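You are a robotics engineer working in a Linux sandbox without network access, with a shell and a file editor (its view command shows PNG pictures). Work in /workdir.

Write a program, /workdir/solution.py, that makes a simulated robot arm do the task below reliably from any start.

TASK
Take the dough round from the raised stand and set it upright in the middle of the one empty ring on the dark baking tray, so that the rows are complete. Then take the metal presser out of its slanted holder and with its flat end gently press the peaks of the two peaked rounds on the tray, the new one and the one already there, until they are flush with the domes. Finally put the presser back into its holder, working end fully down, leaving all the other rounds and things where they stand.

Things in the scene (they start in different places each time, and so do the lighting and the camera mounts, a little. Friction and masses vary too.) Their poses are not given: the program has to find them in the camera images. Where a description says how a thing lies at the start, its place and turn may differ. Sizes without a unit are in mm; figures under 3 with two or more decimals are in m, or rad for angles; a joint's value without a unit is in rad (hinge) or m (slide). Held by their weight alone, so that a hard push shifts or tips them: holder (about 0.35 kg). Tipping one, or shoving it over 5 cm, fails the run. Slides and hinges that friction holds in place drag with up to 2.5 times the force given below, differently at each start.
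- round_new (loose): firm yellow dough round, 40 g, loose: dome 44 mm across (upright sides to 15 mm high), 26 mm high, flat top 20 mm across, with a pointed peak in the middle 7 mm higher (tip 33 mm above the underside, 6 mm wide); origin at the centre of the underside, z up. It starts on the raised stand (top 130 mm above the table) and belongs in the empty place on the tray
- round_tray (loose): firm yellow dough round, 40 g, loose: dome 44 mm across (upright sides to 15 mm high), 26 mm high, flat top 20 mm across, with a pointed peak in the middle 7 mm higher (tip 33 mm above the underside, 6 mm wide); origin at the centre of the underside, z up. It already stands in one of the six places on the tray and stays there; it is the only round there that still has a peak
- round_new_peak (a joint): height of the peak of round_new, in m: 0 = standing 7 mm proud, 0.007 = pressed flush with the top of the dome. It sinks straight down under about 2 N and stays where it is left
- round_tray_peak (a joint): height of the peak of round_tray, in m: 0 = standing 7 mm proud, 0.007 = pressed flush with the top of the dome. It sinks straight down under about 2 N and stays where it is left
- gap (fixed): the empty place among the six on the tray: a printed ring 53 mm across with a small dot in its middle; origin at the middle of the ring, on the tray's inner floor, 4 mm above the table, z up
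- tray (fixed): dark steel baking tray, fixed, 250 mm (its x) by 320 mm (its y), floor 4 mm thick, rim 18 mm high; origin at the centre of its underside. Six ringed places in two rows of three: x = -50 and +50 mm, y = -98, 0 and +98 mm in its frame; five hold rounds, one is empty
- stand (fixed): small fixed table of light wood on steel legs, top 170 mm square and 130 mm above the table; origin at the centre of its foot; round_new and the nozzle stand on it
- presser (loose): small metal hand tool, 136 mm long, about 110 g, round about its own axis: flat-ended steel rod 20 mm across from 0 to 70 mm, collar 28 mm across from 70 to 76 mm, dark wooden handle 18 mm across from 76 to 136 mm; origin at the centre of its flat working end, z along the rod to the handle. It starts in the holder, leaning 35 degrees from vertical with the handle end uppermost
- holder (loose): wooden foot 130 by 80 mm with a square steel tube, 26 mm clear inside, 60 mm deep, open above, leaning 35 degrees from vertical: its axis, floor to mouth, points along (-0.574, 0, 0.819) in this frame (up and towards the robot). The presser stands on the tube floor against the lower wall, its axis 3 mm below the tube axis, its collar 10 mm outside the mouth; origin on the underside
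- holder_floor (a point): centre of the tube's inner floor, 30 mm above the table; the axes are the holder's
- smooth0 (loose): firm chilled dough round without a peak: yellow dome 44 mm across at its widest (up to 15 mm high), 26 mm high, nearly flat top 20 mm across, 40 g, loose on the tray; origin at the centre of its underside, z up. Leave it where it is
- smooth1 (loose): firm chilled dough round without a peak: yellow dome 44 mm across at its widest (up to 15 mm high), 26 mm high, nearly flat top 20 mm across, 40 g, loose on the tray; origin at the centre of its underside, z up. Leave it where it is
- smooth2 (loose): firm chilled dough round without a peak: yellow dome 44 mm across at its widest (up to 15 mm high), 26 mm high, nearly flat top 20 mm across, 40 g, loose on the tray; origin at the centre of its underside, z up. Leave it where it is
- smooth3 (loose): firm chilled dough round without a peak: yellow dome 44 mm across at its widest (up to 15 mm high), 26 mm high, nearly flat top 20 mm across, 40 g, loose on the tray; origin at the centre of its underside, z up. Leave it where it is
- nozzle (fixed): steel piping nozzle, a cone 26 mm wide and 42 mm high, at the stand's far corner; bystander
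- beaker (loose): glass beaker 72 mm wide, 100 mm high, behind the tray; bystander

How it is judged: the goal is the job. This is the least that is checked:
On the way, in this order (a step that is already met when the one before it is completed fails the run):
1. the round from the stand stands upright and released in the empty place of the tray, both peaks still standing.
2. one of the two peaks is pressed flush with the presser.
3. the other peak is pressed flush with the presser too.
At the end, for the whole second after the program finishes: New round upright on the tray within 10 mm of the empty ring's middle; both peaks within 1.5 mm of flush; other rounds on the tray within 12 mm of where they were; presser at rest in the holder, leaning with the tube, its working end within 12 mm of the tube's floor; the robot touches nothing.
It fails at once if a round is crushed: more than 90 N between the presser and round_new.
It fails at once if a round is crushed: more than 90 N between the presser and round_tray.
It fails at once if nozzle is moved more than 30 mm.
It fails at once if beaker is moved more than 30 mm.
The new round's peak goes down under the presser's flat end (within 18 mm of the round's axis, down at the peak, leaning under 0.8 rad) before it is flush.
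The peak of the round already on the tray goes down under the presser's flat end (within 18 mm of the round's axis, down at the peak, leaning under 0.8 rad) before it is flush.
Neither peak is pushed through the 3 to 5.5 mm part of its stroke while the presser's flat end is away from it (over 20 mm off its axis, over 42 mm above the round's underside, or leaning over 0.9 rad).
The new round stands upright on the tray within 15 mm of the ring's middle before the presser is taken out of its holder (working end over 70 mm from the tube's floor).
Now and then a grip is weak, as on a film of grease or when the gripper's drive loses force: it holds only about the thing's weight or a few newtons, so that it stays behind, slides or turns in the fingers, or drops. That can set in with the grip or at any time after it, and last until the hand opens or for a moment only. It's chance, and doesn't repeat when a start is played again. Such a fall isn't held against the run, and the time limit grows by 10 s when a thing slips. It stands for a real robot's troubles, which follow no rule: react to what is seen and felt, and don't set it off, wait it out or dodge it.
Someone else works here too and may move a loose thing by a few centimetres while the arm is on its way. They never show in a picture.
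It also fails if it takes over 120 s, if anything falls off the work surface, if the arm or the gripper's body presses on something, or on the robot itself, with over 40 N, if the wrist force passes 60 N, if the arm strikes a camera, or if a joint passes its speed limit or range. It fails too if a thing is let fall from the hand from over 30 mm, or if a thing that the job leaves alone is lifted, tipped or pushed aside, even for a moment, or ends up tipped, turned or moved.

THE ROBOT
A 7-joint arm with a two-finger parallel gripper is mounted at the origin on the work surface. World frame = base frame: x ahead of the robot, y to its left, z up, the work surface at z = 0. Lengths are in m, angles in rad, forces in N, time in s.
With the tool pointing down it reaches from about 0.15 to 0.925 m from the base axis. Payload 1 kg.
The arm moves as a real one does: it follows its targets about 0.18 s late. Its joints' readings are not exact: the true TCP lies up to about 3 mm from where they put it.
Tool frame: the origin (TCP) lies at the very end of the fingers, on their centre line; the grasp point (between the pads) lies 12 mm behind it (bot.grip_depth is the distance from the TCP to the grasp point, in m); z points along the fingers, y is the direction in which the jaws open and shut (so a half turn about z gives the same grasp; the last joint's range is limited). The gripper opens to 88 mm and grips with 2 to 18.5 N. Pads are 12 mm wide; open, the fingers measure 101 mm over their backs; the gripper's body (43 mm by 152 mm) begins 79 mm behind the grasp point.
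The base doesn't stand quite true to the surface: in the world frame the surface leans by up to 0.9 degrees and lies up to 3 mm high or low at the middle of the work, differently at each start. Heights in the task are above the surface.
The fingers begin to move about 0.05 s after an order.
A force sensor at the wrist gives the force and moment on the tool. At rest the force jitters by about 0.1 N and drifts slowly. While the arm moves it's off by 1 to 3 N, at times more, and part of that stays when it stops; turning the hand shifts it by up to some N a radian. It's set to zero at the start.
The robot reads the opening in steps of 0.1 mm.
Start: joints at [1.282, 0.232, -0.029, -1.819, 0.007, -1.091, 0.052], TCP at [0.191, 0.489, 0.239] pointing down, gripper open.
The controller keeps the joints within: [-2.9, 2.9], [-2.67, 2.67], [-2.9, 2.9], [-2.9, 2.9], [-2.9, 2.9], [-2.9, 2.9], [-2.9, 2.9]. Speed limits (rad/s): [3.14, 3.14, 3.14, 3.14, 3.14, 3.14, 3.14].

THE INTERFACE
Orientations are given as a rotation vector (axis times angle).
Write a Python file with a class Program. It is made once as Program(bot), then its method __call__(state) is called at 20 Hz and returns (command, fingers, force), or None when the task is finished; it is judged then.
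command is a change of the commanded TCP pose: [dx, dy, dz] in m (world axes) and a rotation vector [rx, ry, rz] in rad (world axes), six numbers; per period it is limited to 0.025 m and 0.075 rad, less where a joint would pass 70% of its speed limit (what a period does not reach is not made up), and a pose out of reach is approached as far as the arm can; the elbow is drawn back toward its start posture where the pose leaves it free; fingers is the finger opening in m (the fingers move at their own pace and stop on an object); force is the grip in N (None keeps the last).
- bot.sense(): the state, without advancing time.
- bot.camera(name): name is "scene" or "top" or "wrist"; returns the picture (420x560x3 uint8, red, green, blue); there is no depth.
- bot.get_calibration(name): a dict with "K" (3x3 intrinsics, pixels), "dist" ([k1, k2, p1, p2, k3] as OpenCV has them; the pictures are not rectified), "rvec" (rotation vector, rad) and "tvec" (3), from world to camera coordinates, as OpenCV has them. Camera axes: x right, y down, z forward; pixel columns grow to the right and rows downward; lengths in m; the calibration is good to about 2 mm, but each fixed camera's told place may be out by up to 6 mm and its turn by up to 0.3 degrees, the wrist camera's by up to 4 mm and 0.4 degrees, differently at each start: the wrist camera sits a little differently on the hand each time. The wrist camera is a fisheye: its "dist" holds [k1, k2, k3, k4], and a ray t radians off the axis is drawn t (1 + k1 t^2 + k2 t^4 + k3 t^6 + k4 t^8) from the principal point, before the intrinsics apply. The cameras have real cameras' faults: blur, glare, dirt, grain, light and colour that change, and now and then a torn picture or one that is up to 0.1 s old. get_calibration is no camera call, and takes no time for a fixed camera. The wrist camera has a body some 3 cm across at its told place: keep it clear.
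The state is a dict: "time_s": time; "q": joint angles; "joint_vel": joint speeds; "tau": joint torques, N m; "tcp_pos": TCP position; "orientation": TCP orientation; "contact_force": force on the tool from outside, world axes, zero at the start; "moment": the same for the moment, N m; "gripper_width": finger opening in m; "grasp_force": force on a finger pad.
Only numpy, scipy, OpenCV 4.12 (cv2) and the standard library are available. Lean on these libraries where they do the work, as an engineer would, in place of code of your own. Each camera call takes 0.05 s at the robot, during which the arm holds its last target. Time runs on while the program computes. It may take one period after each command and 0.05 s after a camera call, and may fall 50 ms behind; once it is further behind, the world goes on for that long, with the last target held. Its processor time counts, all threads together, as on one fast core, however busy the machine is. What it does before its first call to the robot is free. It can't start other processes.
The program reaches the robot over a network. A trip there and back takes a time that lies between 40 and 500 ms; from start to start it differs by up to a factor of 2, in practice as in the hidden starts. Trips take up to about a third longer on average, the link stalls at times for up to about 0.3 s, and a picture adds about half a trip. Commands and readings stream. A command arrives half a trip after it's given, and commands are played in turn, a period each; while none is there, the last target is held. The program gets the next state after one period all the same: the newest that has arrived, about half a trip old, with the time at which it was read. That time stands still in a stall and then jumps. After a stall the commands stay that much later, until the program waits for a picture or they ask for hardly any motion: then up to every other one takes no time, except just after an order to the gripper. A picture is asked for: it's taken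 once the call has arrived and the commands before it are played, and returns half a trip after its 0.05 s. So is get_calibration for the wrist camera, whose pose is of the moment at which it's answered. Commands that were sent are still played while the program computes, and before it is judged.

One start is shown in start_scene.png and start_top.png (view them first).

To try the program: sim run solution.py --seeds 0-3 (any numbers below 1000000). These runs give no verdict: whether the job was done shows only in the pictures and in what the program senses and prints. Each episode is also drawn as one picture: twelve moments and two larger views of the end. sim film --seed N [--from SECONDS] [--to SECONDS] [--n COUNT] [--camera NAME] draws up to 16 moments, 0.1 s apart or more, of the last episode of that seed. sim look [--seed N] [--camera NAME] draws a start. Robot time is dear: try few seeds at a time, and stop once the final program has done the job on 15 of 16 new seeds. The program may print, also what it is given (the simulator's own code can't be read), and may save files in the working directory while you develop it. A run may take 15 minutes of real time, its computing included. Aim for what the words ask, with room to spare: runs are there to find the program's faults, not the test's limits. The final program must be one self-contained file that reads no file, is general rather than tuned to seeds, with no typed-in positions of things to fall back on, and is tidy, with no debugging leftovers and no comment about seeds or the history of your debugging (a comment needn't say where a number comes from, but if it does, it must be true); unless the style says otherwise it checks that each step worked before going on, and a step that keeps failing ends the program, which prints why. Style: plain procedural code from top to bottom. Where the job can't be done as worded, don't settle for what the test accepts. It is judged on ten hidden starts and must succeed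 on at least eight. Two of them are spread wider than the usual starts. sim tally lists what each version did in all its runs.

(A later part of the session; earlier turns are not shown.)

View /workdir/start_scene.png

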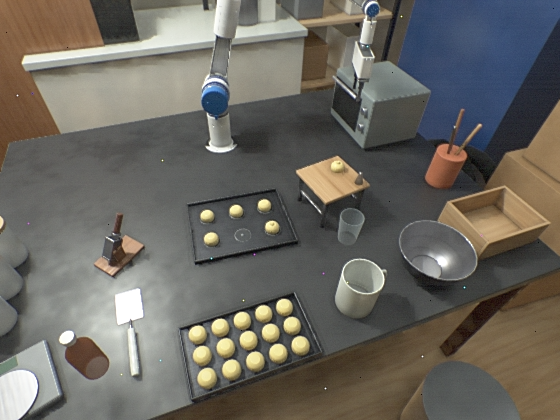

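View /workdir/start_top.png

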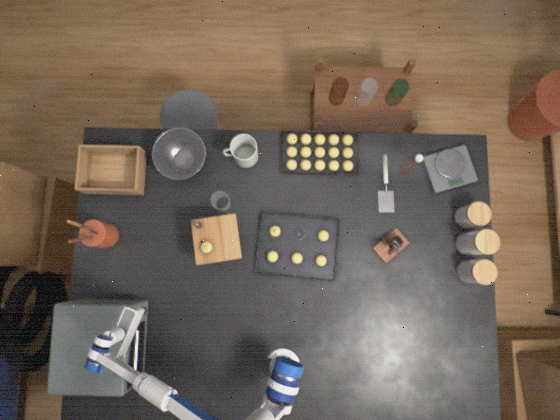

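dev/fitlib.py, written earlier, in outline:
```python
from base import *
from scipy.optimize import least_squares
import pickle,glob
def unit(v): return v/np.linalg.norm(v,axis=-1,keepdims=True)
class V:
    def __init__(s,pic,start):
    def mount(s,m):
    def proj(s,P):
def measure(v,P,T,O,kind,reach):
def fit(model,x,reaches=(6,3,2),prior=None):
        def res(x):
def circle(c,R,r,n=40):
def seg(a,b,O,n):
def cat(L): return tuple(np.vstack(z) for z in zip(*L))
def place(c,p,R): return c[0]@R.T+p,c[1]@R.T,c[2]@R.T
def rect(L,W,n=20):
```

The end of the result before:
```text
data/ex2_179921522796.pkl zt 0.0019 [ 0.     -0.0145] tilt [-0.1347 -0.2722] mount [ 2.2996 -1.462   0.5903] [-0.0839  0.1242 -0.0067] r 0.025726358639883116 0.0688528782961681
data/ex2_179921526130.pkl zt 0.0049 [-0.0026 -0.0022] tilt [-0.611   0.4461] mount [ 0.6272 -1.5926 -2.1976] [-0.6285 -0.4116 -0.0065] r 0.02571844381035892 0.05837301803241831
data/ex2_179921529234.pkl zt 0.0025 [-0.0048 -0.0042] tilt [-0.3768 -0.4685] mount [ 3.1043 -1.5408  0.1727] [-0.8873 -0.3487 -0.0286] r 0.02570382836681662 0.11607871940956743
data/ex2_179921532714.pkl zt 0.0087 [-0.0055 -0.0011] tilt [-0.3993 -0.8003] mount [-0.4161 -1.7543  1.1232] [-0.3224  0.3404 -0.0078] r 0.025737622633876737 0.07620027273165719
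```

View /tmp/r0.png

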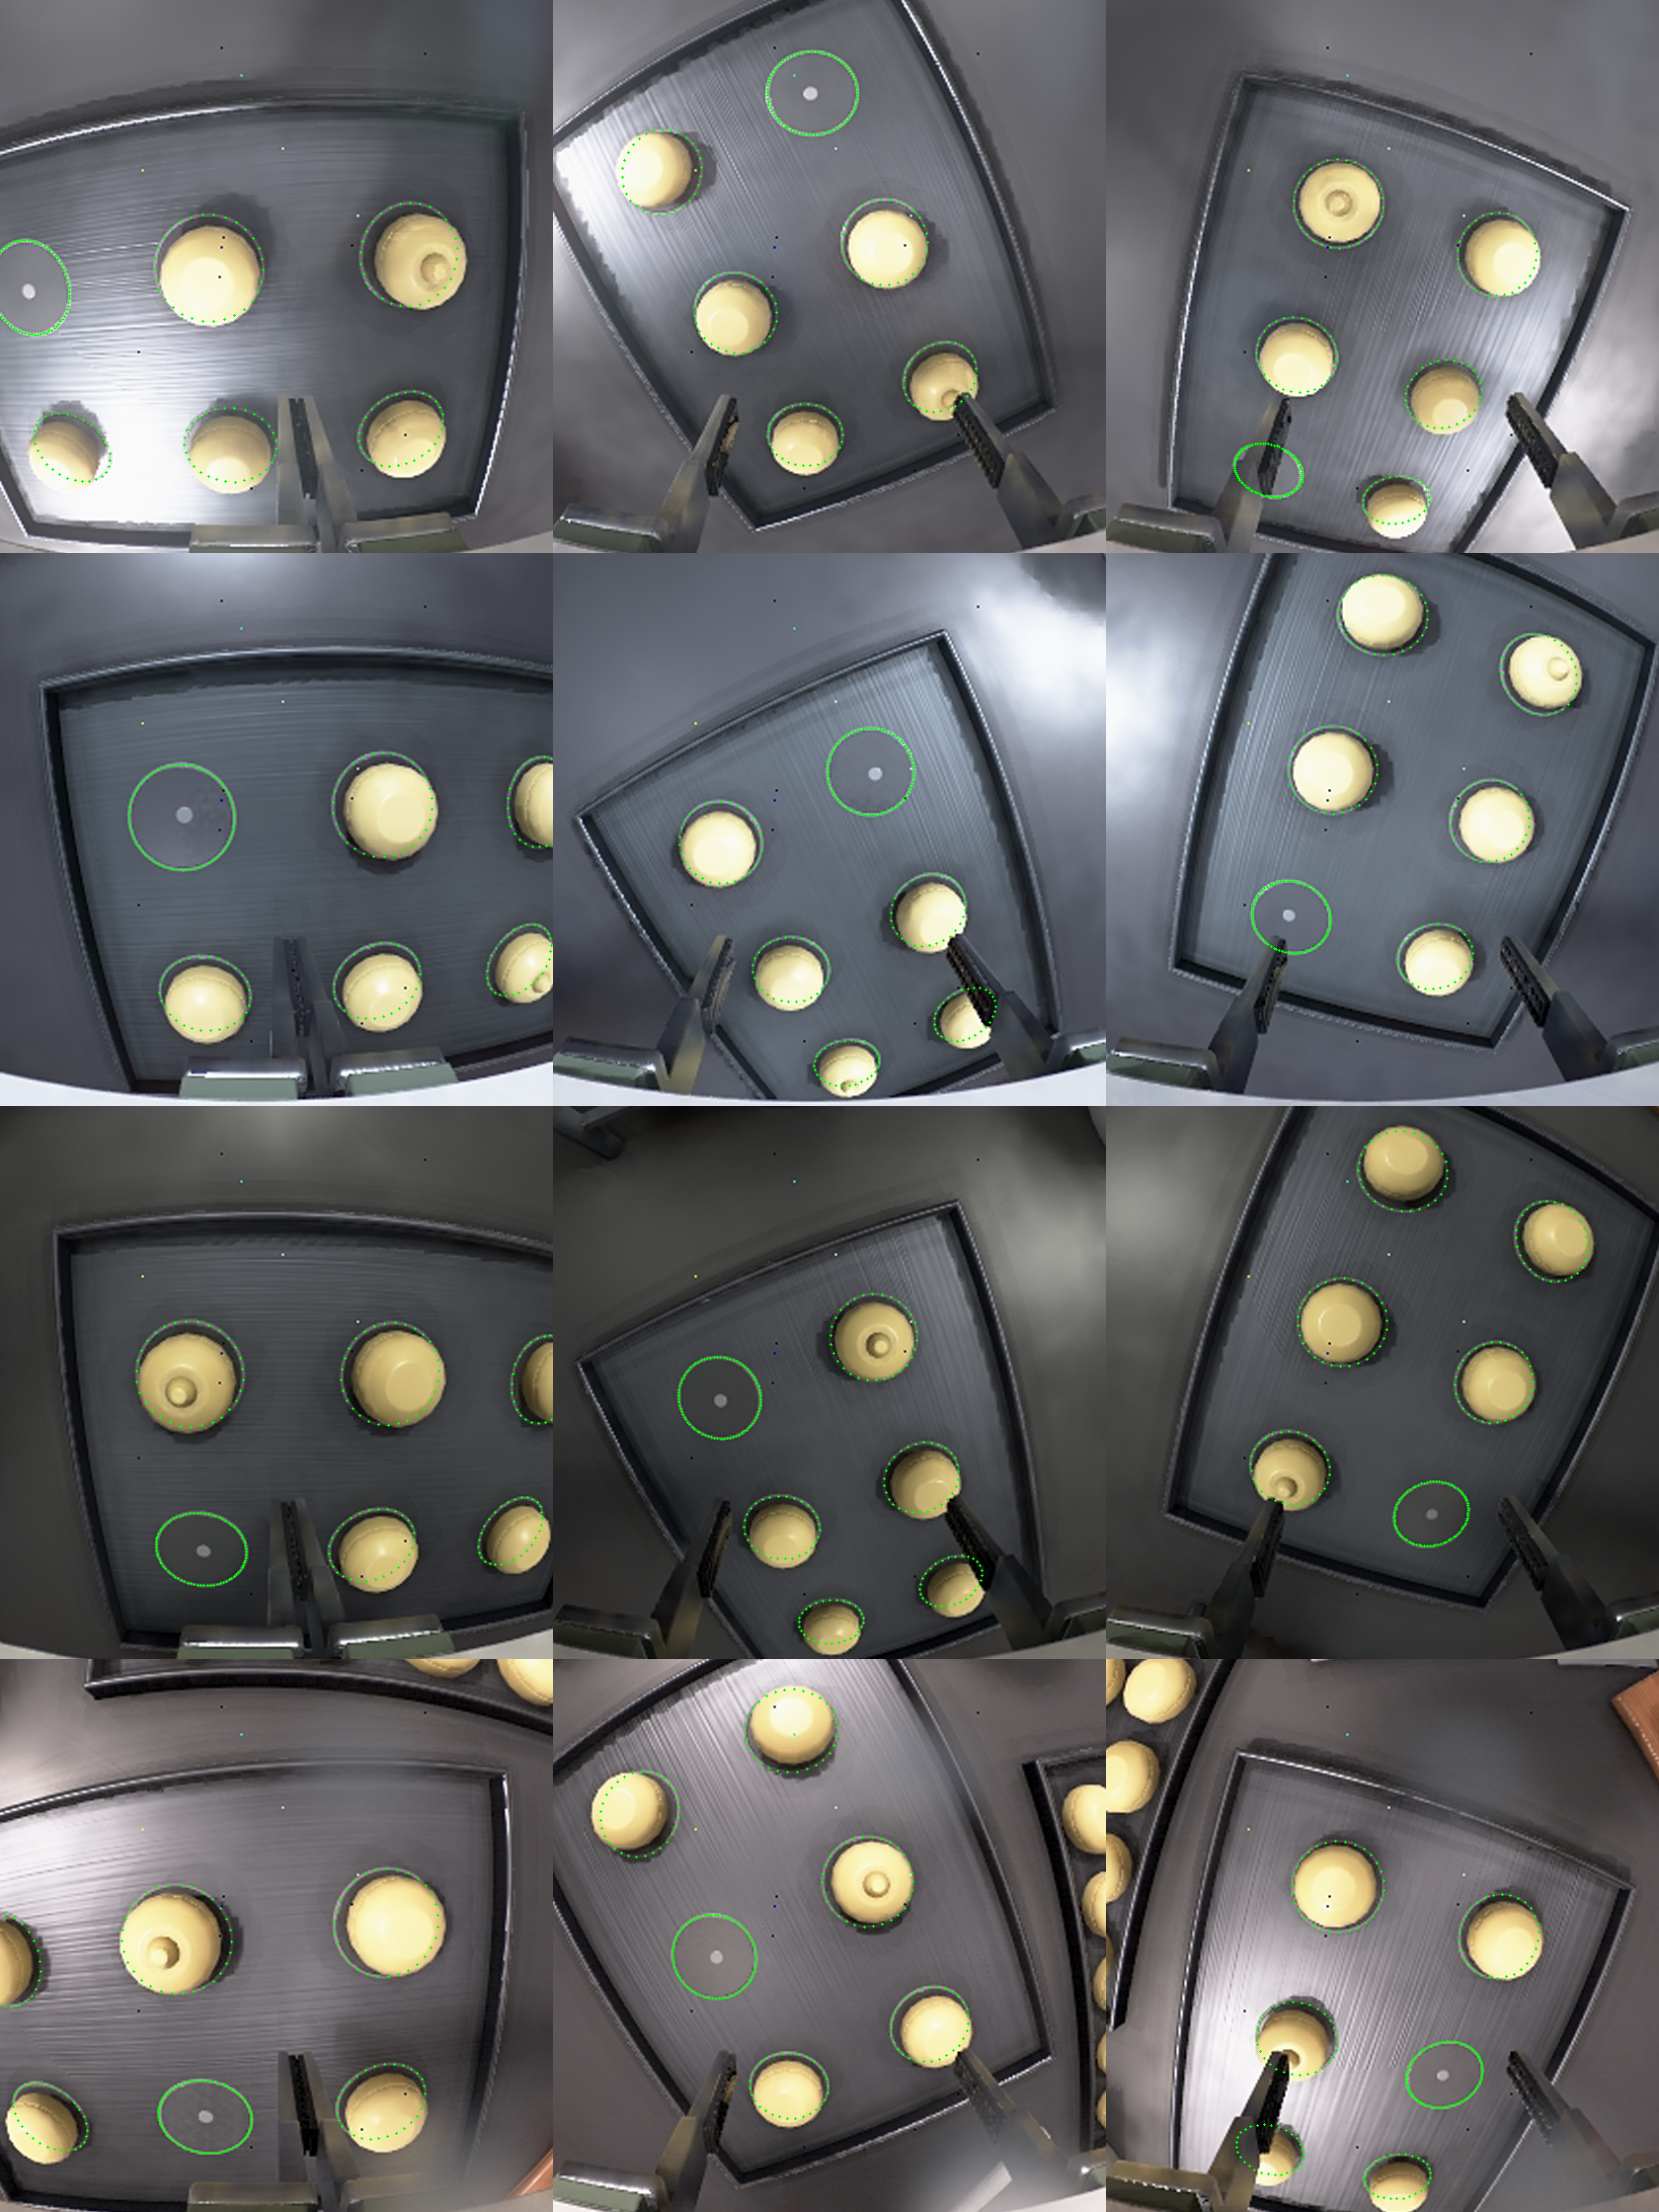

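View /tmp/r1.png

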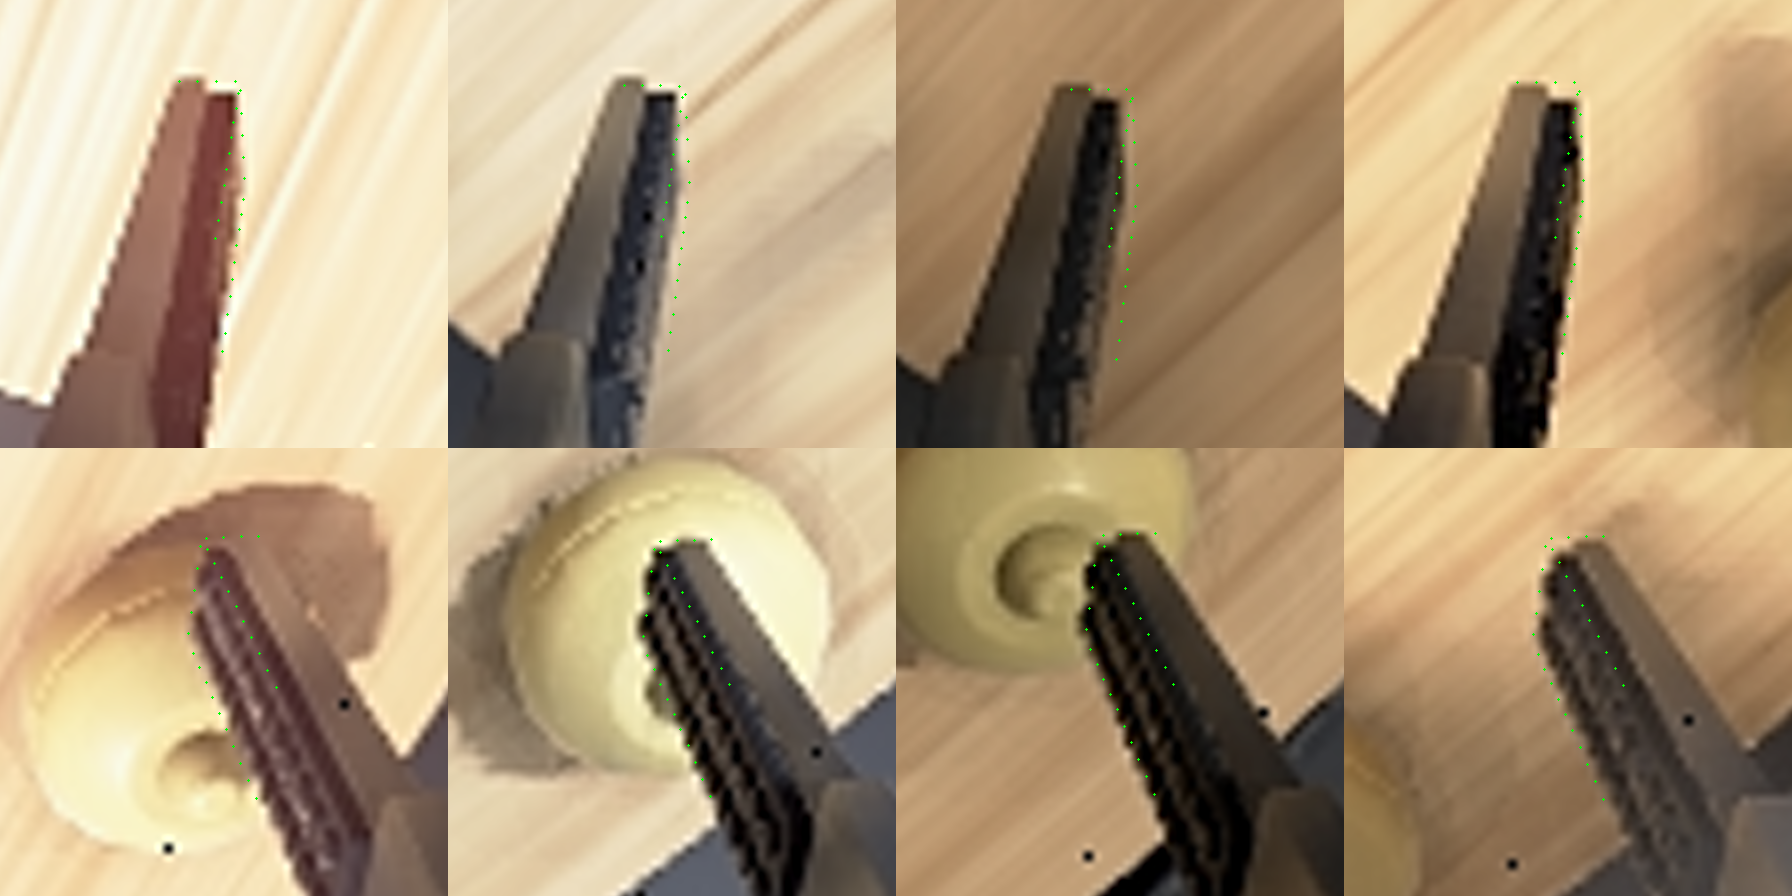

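```bash
cd /workdir; cat > dev/geo.py <<'E'
import sys; sys.path.insert(0,'dev')
from fitlib import *
D=[pickle.load(open(f,'rb')) for f in sorted(glob.glob('data/ex2*'))]; mounts=pickle.load(open('data/mounts.pkl','rb'))
DARK=-np.ones(3)/3
def fingers(v,g):
    L=[]
    for s in(-1,1):
        y=v.w/2
        L+=[seg([-.006,s*(y+g[0]),-.002],[-.006,s*(y+g[0]),-.022],[0,-s,0],14),
            seg([-.006,s*(y+g[0]),-.0015],[.004,s*(y+g[0]),-.0015],[0,-s,0],5),
            seg([.005,s*(y+.0032),g[1]],[.005,s*(y+.0052),g[1]],UP,6),
            seg([.005,s*(y+g[2]),-.002],[.005,s*(y+g[3]),-.022],[0,s,0],14)]
    return (v,*place(cat(L),v.p,v.Rt),DARK)
vs=[]
for d,m in zip(D,mounts):
    v=V(d[1]['s1'],d[1]['start']); v.mount(m); vs.append(v)
g,e=fit(lambda g:[fingers(v,g) for v in vs],[0,0,.0065,.008],(3,2,2)); print(g*1e3,e)
for v,m in zip(vs,mounts):
    v.mount(m); t=v.R.T@(v.p-v.C)
    def model(x): v.mount(np.r_[x,0,0,0]); return [fingers(v,g)]
    x,e=fit(model,np.zeros(3),(7,4,2,2)); model(x); print(x*1e3,e,'tcp err',v.Rt.T@v.R@(v.R.T@(v.p-v.C)-t)*1e3)
AX=np.array([-.574,0,.819])
def cyl(C,p,a,r,s0,s1,n):
    P=p+np.linspace(s0,s1,n)[:,None]*a; side=unit(np.cross(a,p-C))
    return cat([(P+k*r*side,np.tile(a,(n,1)),np.tile(k*side,(n,1))) for k in(1,-1)])
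def arc(C,p,a,r,sign,n=9):
    side=unit(np.cross(a,p-C)); w=np.cross(a,side); w=w*np.sign(w@(p-C))*sign*np.sign(a@(C-p))
    t=np.linspace(-1.1,1.1,n)[:,None]; O=np.cos(t)*w+np.sin(t)*side
    return p+r*O,np.cross(a,O),O
RED=np.array([1,-.6,-.4]); ims=[]
for d,m in zip(D,mounts):
    vs=[V(d[1][k],d[1]['start']) for k in('h0','h1','h2')]
    for v in vs: v.mount(m)
    h=d[2][1]; yaw=h[2]+(np.pi if h[2]<-2 else 0)
    def foot(x): return [(v,*place(rect(.13,.08),x[:3],rot_z(x[3])),RED) for v in vs]
    x,e=fit(foot,np.r_[h[1],.015,yaw],(16,10,6,3,2)); print('foot',x,x[:2]-h[1],e,[fit(lambda x:foot(x)[i:i+1],x,(2,2))[0][2].round(4) for i in range(3)])
    R=rot_z(x[3]); a=R@AX
    def hand(y):
        p=x[:3]+R@y[:3]; a=R@Rot.from_rotvec([y[3],y[4],0]).as_matrix()@AX
        return [(v,*cat([cyl(v.C,p,a,.009,.082,.132,14),arc(v.C,p+.136*a,a,.009,1)]),None) for v in vs]
    y,e=fit(hand,[.02,0,.016,0,0],(8,5,3,2),prior=lambda y:y[3:]/0.01); print('   presser',y[:3]*1e3,np.degrees(y[3:]),e)
    ims.append(np.hstack([draw(v,[f[1],hh[1]],(*v.proj(x[:3]+R@[-.02,0,.03]),70),4) for v,f,hh in zip(vs,foot(x),hand(y))]))
cv2.imwrite('/tmp/r0.png',np.vstack(ims[:3]))
# dome
def dome(C,p,prof,n=36):
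    ray=unit(p+.013*UP-C); e1=unit(np.cross(ray,[1,0,0.])); e2=np.cross(ray,e1); t=np.linspace(0,2*np.pi,n,endpoint=False)[:,None]
    O=np.cos(t)*e1+np.sin(t)*e2; N=O-ray*.022/np.linalg.norm(p-C); h=np.linalg.norm(N[:,:2],axis=1)
    k=(h[:,None]*prof[:,0]+N[:,2:]*prof[:,1]).argmax(1)
    return p+np.c_[N[:,:2]/h[:,None]*prof[k,:1],prof[k,1]],np.cross(ray,O),O
YEL=np.array([.7,.7,-1.])
items=[]
def prof(g): return np.array([[g[0],0],[g[1],.004],[g[2],.015],[g[3],.020],[g[4],.024],[g[5],.026]])
g0=np.array([.021,.022,.022,.019,.014,.010])
for d,m in zip(D,mounts):
    tray=d[2][0]; f0=[l for l in d[0] if l[2][2]<0.0119 and l[1][0][2]<0][0][0]['contact_force'][2]
    zt=[l[0]['tcp_pos'][2] for l in d[0] if l[2][2]<0.0119 and l[0]['contact_force'][2]-f0>1.5][0]
    vs=[V(d[1][k],d[1]['start']) for k in('t0','t1','t2','h0','h1')]
    for v in vs: v.mount(m)
    for k,q in enumerate(PLACES):
        if k==tray[3]: continue
        p=np.r_[tray[1],zt]+rot_z(tray[2])@np.r_[q,0]
        x,e=fit(lambda x:[(v,*dome(v.C,x,prof(g0)),YEL) for v in vs],p,(12,6,3,2)); items.append((vs,x)); print((x-p)*1e3,e)
g,e=fit(lambda g:[(v,*dome(v.C,x,prof(g)),YEL) for vs,x in items for v in vs],g0,(2,2)); print(g,e)
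E
python3 dev/geo.py
```

View /tmp/r0.png

```text
[0.4454 1.8432 6.9411 7.9608] 0.4394858846778758
[ 2.1124 -1.3886  0.9359] 0.08037730347465093 tcp err [ 0.5082  0.1521 -0.1829]
[-0.1532  0.8447 -4.3709] 0.1606277588350365 tcp err [-0.2988 -0.7774  1.4066]
[ 2.2989  1.7217 -1.4919] 0.14846926422204565 tcp err [-0.0882 -0.9262  0.9107]
[ 0.3947 -1.0349  2.075 ] 0.14565358163062075 tcp err [ 0.0621  0.1167 -0.5457]
foot [ 0.4976 -0.4801  0.0069 -0.4065] [ 0.0016 -0.0201] 0.20181388567651665 [np.float64(0.0076), np.float64(0.0064), np.float64(0.0081)]
   presser [21.5367 -1.207  16.7419] [-0.1181 -0.0301] 0.49399600517396836
foot [ 0.5969 -0.2761  0.0097 -0.1869] [ 0.0009 -0.0041] 0.1385006089895523 [np.float64(0.0095), np.float64(0.0103), np.float64(0.0109)]
   presser [23.3867  0.9334 15.5072] [-0.1091  0.018 ] 0.27526900434519685
foot [ 0.4399 -0.3248  0.0067 -0.2309] [-0.0041 -0.0048] 0.1776748356709556 [np.float64(0.0067), np.float64(0.006), np.float64(0.0073)]
   presser [21.1317 -0.8761 14.0979] [-0.6666 -0.0333] 0.3717323037356404
foot [ 0.4726 -0.3102  0.0141 -0.5257] [-0.0034  0.0018] 0.16853090755849304 [np.float64(0.0151), np.float64(0.0143), np.float64(0.0151)]
   presser [21.3164 -1.4901 14.7808] [-0.6429  0.0235] 0.3205553726398324
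[  0.806  -15.0642  -1.2754] 0.2886502426799331
[  0.7688 -15.0463  -1.6403] 0.3507263154927916
[ -1.6675 -12.6883  -1.2347] 0.39953349992120835
[  0.3097 -16.0863  -0.9589] 0.38439140001646444
[ -1.1252 -15.7915  -0.4508] 0.2634422539306186
[-3.1691 -3.8095 -2.3493] 0.36169159939780077
[-2.8933 -2.2538 -0.6877] 0.3534691998700886
[-1.6492 -2.3126 -2.4849] 0.3336685784420852
[-3.9449 -1.9829 -1.3763] 0.31303981852261425
[-4.0732 -2.3546 -0.3778] 0.42494134367248204
[-5.3602 -5.2565 -3.4374] 0.34801572188371444
[-4.6463 -6.158  -2.2957] 0.3352098077259038
[-5.1036 -8.3473 -1.3951] 0.3822555118172467
[-4.6104 -5.1733 -2.7848] 0.39462672802174315
[-6.6574 -4.92   -2.2364] 0.46072191104243587
[-6.2708 -0.895  -0.7594] 0.3789496857005646
[-6.2145  1.4724 -1.7409] 0.29733338668188525
[-4.4936 -2.9546  0.0024] 0.4884493970071606
[-3.8299 -0.7731 -0.6182] 0.48887376641570685
[-2.9909 -1.2523 -1.1948] 0.2677665572384551
[0.0193 0.0216 0.0217 0.0187 0.013  0.0091] 0.26693266188374515
```

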